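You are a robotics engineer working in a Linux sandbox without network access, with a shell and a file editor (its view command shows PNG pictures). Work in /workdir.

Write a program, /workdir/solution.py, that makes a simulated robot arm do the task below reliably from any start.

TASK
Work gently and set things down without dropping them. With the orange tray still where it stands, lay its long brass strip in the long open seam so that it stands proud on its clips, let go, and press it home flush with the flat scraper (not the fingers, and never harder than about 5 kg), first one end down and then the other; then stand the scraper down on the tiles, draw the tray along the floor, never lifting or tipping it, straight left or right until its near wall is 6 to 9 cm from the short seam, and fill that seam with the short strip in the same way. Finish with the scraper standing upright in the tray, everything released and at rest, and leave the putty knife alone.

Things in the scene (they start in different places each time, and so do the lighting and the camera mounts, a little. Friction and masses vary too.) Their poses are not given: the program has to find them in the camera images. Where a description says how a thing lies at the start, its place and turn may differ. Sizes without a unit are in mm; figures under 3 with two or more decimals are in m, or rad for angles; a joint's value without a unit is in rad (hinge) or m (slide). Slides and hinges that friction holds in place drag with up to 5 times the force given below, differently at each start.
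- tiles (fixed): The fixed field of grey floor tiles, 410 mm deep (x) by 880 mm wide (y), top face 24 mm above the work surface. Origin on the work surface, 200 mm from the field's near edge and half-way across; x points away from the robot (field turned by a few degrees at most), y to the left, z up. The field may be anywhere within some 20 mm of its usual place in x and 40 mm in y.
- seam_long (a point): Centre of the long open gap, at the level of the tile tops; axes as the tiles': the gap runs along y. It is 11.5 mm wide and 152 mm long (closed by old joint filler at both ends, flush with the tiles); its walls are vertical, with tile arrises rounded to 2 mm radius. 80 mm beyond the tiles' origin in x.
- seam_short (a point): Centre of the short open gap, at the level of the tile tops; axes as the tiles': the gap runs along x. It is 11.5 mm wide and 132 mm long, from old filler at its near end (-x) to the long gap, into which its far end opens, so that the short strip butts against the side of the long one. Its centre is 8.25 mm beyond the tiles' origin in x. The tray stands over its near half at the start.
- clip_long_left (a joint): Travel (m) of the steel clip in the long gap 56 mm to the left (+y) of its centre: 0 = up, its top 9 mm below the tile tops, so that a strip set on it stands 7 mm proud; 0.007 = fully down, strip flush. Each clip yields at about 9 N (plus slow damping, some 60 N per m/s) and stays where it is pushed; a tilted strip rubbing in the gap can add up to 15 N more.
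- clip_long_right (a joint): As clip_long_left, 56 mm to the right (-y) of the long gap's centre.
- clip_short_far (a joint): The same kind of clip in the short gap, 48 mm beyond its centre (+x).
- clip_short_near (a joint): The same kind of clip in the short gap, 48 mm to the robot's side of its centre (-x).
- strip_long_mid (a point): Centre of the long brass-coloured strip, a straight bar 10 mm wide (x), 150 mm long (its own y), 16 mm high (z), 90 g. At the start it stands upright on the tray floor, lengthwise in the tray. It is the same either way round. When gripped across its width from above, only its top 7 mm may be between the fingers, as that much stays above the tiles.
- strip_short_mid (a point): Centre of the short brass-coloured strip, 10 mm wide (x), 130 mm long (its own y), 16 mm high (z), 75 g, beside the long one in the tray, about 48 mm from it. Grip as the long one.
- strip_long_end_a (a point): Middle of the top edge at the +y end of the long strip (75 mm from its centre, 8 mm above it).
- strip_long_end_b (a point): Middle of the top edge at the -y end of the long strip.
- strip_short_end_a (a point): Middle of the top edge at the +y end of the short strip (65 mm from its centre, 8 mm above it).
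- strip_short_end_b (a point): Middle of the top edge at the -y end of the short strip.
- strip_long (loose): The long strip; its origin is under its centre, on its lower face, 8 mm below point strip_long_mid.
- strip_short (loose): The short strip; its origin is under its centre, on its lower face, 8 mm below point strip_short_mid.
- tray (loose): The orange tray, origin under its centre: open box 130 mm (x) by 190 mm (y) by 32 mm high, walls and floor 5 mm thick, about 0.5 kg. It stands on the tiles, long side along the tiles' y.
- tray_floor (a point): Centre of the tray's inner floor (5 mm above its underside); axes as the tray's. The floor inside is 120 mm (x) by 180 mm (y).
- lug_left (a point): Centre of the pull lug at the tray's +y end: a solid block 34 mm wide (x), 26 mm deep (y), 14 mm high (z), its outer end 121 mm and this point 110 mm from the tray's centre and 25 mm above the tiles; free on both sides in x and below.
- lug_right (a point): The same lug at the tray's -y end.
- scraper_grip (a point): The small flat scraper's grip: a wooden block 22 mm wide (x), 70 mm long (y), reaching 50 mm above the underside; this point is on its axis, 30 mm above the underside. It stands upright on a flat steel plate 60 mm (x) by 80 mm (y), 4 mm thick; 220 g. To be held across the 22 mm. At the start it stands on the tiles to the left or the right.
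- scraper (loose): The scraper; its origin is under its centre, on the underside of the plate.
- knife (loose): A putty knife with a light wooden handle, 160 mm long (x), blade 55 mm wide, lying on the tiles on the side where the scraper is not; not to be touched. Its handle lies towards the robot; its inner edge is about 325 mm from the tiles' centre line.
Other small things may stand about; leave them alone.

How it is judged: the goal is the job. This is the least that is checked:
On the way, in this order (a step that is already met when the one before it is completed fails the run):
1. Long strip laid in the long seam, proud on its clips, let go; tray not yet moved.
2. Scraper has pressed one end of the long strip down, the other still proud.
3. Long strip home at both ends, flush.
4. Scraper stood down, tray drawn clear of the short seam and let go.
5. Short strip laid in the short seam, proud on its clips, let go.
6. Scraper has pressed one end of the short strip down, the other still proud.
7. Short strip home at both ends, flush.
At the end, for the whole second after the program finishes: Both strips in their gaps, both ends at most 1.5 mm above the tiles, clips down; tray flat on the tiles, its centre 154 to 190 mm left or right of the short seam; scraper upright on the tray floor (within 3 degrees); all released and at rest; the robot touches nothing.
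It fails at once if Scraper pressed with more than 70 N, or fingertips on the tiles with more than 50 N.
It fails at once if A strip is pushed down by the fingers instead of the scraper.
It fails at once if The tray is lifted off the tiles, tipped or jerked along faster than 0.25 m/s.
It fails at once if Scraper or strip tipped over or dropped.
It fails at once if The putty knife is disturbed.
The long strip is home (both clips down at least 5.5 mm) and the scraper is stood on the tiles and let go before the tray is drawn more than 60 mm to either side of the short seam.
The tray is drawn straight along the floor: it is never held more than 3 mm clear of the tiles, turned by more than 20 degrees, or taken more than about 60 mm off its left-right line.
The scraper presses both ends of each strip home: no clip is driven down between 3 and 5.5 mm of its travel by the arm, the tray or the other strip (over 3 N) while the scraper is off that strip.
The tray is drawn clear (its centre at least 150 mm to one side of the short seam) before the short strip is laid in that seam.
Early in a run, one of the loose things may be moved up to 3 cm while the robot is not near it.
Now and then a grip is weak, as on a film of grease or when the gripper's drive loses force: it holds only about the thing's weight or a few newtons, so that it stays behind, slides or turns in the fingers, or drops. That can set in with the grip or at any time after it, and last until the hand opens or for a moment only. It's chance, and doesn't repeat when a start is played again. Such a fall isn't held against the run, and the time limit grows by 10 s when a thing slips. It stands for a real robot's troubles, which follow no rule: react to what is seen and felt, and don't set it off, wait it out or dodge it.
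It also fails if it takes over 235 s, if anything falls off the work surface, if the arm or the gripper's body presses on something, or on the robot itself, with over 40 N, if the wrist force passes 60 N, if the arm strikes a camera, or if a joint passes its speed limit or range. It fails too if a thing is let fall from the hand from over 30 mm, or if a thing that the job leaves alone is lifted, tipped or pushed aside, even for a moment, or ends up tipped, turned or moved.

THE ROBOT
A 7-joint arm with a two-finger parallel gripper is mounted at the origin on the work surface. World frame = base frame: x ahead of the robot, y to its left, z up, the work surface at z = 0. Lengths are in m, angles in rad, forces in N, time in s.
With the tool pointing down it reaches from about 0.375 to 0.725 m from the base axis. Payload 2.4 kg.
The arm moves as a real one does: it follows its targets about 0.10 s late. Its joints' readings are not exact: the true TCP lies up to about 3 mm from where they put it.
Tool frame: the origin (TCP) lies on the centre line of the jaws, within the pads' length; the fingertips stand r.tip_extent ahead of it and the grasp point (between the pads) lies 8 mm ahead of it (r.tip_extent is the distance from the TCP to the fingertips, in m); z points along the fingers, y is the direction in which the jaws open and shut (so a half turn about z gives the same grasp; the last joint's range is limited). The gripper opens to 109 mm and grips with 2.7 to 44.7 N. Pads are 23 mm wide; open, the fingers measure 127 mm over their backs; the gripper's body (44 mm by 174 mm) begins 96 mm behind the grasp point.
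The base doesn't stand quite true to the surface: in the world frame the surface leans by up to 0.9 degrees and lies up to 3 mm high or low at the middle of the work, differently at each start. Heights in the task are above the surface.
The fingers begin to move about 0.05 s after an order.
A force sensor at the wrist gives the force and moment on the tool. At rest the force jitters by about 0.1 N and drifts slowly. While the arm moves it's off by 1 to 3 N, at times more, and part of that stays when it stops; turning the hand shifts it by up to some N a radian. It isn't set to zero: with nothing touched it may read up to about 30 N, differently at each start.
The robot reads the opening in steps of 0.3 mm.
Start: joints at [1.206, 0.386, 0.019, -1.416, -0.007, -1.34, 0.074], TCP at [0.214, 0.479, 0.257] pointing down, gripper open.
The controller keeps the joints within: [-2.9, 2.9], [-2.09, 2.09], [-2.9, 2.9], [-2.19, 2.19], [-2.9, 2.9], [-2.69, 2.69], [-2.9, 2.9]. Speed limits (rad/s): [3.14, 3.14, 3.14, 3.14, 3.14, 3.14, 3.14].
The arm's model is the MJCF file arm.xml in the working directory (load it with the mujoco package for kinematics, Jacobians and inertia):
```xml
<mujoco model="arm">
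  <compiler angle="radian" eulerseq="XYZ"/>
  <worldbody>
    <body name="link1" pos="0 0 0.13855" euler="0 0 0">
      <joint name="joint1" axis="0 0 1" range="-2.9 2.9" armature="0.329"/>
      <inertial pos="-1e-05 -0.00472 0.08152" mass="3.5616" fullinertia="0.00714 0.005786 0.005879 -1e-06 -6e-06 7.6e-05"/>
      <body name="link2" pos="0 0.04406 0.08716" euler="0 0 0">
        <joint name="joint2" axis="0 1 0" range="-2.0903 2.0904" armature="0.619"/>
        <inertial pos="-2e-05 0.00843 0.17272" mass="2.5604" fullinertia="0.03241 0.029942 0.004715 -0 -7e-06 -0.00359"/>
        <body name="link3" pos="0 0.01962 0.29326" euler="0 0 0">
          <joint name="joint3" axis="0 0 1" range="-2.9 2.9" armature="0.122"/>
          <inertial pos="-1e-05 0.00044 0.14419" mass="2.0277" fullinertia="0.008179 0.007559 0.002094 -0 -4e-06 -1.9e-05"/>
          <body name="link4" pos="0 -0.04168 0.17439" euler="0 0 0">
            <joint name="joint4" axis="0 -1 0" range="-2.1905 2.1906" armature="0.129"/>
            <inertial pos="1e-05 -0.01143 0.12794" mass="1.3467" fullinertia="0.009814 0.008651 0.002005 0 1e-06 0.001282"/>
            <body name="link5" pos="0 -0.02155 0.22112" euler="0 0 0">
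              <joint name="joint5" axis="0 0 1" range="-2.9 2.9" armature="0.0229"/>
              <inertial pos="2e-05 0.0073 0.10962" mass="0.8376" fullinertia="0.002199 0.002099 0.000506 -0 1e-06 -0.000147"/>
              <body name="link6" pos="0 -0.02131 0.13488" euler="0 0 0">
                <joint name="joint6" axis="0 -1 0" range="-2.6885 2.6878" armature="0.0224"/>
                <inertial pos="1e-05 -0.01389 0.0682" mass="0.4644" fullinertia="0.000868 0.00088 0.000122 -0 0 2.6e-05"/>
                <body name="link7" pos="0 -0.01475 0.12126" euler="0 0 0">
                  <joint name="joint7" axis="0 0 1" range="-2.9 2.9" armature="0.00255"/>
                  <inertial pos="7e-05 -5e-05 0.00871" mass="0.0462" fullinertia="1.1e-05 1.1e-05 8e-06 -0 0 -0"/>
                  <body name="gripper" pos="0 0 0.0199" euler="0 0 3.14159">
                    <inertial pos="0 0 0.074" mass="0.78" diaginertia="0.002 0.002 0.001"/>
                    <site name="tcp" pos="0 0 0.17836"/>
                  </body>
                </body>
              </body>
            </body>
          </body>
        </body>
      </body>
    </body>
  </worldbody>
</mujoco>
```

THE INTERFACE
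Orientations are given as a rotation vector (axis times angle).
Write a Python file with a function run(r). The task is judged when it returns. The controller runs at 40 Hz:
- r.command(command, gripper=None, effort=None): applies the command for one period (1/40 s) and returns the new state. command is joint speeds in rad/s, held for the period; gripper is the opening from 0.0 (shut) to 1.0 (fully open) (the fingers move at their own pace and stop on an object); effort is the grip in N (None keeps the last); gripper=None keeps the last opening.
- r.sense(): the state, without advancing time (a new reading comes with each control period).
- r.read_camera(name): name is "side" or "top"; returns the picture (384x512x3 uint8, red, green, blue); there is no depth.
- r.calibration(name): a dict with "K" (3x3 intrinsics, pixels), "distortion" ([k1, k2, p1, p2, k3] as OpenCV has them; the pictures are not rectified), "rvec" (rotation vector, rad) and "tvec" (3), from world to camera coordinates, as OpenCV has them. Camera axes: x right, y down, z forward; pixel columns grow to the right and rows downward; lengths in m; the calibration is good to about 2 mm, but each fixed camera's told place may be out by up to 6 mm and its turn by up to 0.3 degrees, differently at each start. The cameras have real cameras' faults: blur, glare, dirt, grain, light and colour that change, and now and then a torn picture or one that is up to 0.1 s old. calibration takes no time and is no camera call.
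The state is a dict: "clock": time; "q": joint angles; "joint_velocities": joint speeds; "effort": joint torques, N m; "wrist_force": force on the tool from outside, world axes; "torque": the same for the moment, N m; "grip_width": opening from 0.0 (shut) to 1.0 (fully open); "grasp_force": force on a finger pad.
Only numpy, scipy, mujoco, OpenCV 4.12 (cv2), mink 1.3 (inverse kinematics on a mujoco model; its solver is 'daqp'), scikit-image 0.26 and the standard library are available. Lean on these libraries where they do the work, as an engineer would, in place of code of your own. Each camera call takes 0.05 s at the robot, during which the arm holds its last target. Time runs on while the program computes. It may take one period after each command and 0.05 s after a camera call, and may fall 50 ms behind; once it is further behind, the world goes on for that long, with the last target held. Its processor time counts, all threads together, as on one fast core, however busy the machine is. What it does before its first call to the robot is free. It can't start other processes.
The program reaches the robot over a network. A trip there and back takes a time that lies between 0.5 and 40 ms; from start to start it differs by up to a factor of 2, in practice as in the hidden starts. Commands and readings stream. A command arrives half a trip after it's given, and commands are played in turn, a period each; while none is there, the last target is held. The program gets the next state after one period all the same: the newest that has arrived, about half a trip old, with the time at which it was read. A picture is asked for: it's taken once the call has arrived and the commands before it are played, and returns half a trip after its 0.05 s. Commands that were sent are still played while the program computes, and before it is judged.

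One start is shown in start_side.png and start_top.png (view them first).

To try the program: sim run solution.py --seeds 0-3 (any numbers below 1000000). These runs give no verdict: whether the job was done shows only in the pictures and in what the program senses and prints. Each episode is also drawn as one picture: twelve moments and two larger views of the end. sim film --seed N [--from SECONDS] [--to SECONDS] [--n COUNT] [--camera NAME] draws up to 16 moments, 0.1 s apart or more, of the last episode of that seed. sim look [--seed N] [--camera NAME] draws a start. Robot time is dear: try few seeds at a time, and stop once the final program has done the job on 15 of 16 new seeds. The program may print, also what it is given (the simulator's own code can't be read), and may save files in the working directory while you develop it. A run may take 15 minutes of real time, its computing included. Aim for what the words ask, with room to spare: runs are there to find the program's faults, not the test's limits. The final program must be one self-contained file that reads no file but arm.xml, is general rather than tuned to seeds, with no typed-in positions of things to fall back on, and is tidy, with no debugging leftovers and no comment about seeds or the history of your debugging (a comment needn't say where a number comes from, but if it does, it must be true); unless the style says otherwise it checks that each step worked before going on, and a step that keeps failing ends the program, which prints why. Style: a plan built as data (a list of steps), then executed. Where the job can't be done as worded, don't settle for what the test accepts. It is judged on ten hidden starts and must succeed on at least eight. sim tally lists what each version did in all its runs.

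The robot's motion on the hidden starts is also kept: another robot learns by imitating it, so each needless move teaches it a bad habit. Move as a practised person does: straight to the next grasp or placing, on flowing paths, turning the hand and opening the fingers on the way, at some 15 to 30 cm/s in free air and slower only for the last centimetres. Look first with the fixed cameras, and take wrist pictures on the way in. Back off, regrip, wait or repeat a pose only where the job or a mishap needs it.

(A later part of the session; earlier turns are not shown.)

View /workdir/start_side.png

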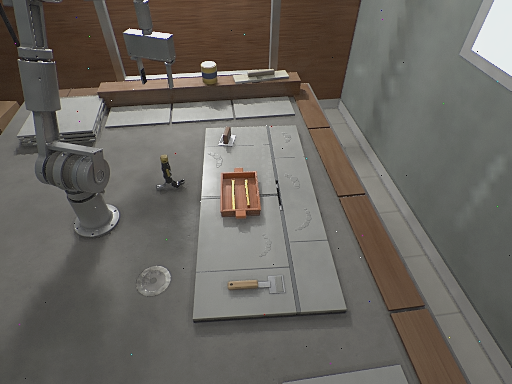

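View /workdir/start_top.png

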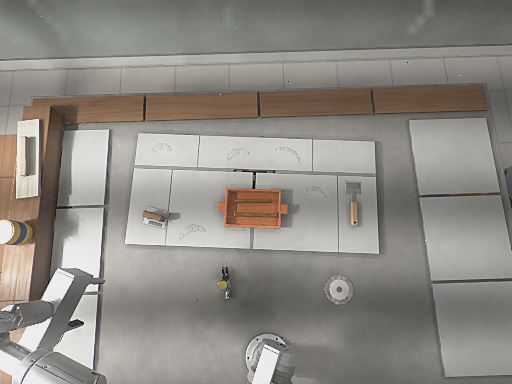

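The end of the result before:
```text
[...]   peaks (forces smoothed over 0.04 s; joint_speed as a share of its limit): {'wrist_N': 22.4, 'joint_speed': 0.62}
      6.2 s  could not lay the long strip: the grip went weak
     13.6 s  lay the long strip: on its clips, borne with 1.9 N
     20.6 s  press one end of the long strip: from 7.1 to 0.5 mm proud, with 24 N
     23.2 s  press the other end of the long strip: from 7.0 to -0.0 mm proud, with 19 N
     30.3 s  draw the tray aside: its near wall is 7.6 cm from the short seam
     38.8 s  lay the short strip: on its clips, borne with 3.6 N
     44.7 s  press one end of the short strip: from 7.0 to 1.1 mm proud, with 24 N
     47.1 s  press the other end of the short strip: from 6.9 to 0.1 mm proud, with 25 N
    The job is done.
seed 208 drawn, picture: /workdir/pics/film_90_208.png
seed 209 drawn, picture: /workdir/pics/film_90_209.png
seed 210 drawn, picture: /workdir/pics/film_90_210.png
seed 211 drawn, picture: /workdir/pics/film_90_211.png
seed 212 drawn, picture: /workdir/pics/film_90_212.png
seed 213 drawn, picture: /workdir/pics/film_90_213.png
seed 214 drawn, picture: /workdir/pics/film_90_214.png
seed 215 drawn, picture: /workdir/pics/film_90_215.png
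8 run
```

```bash
cd /workdir; sim film --seed 214 --from 33 --to 46 --n 16 --camera side; python - <<'E'
import cv2,glob,numpy as np
fs=sorted(glob.glob('pics/film_82_2*.png'))+sorted(glob.glob('pics/film_90_2*.png'))
ims=[cv2.imread(f) for f in fs]
t=[np.hstack([i[800:990,150:480],i[830:1020+0,830:1000]]) for i in ims]
cv2.imwrite('pics/ends.png',np.vstack([np.hstack(t[i:i+4]) for i in range(0,16,4)]))
E
sim tally | tail -8
```

View /workdir/pics/ends.png

```text
picture: /workdir/pics/part_4_214.png
version 4, dev/log.py: 1 runs, on seeds 0; peak wrist force 30 N, highest fall 1 mm, largest shift of a thing to be left alone 2 mm
version 5, dev/log.py: 4 runs, on seeds 1-4; peak wrist force 39 N, highest fall 0 mm, largest shift of a thing to be left alone 2 mm
version 6, dev/log.py: 4 runs, on seeds 5-8; peak wrist force 32 N, highest fall 0 mm, largest shift of a thing to be left alone 2 mm
version 7, dev/log.py: 8 runs, on seeds 7,9-11; peak wrist force 30 N, highest fall 0 mm, largest shift of a thing to be left alone 2 mm
version 8, dev/log.py: 8 runs, on seeds 12-19; peak wrist force 31 N, highest fall 0 mm, largest shift of a thing to be left alone 2 mm
version 9, dev/log.py: 3 runs, on seeds 20-22; peak wrist force 24 N, highest fall 19 mm, largest shift of a thing to be left alone 2 mm
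version 10, dev/log.py: 2 runs, on seeds 22-23; peak wrist force 31 N, highest fall 24 mm, largest shift of a thing to be left alone 2 mm
version 11, solution.py as it stands: 16 runs, on seeds 200-215; peak wrist force 29 N, highest fall 1 mm, largest shift of a thing to be left alone 2 mm
```

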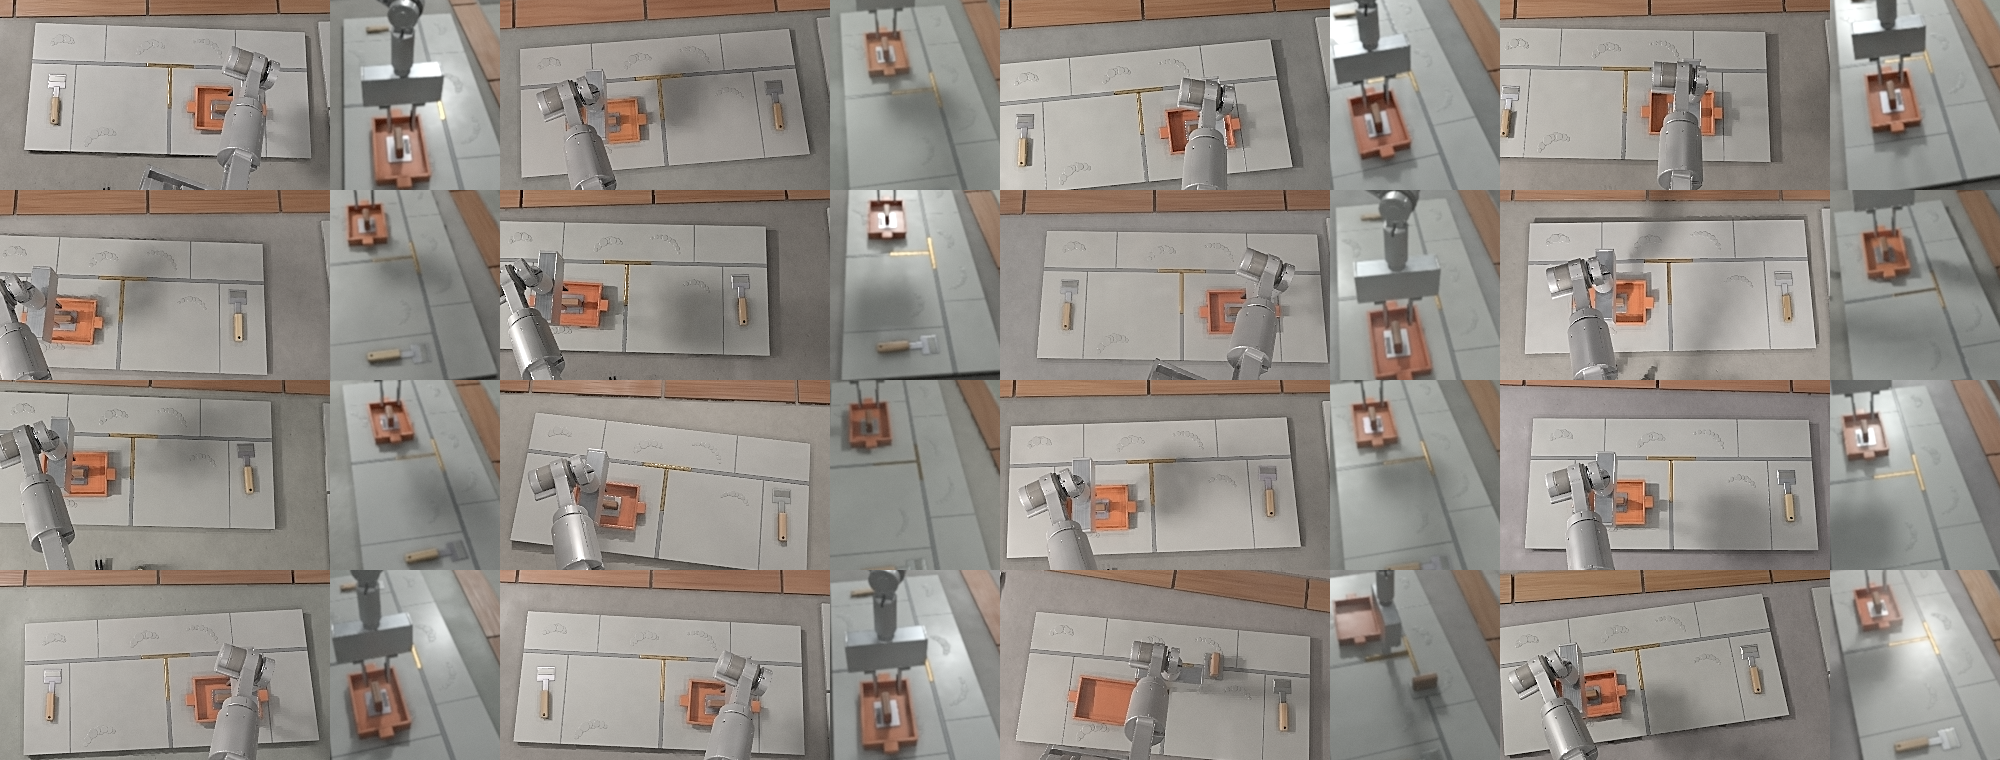

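View /workdir/pics/part_4_214.png

```bash
cd /workdir; sim tally | head -5; sim film --seed 214 --from 37.5 --to 49 --n 6 --camera top
```

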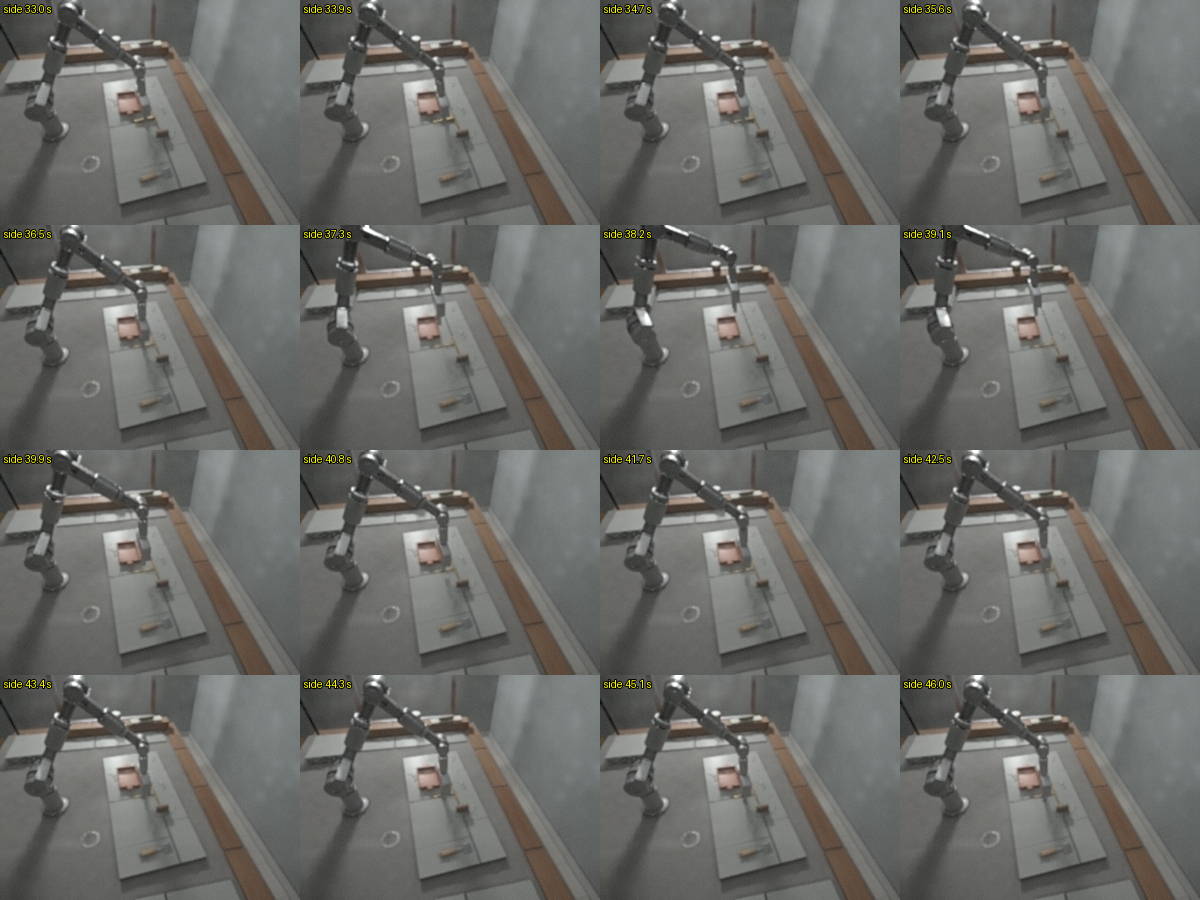

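```text
version 1, dev/cap.py: 42 runs, on seeds 0-11,100-129; peak wrist force 0 N, highest fall 0 mm, largest shift of a thing to be left alone 2 mm
version 2, dev/exp1.py: 1 runs, on seeds 2; peak wrist force 11 N, highest fall 0 mm, largest shift of a thing to be left alone 2 mm
version 3, dev/log.py: 1 runs, on seeds 0; peak wrist force 12 N, highest fall 2 mm, largest shift of a thing to be left alone 2 mm
version 4, dev/log.py: 1 runs, on seeds 0; peak wrist force 30 N, highest fall 1 mm, largest shift of a thing to be left alone 2 mm
version 5, dev/log.py: 4 runs, on seeds 1-4; peak wrist force 39 N, highest fall 0 mm, largest shift of a thing to be left alone 2 mm
picture: /workdir/pics/part_5_214.png
```

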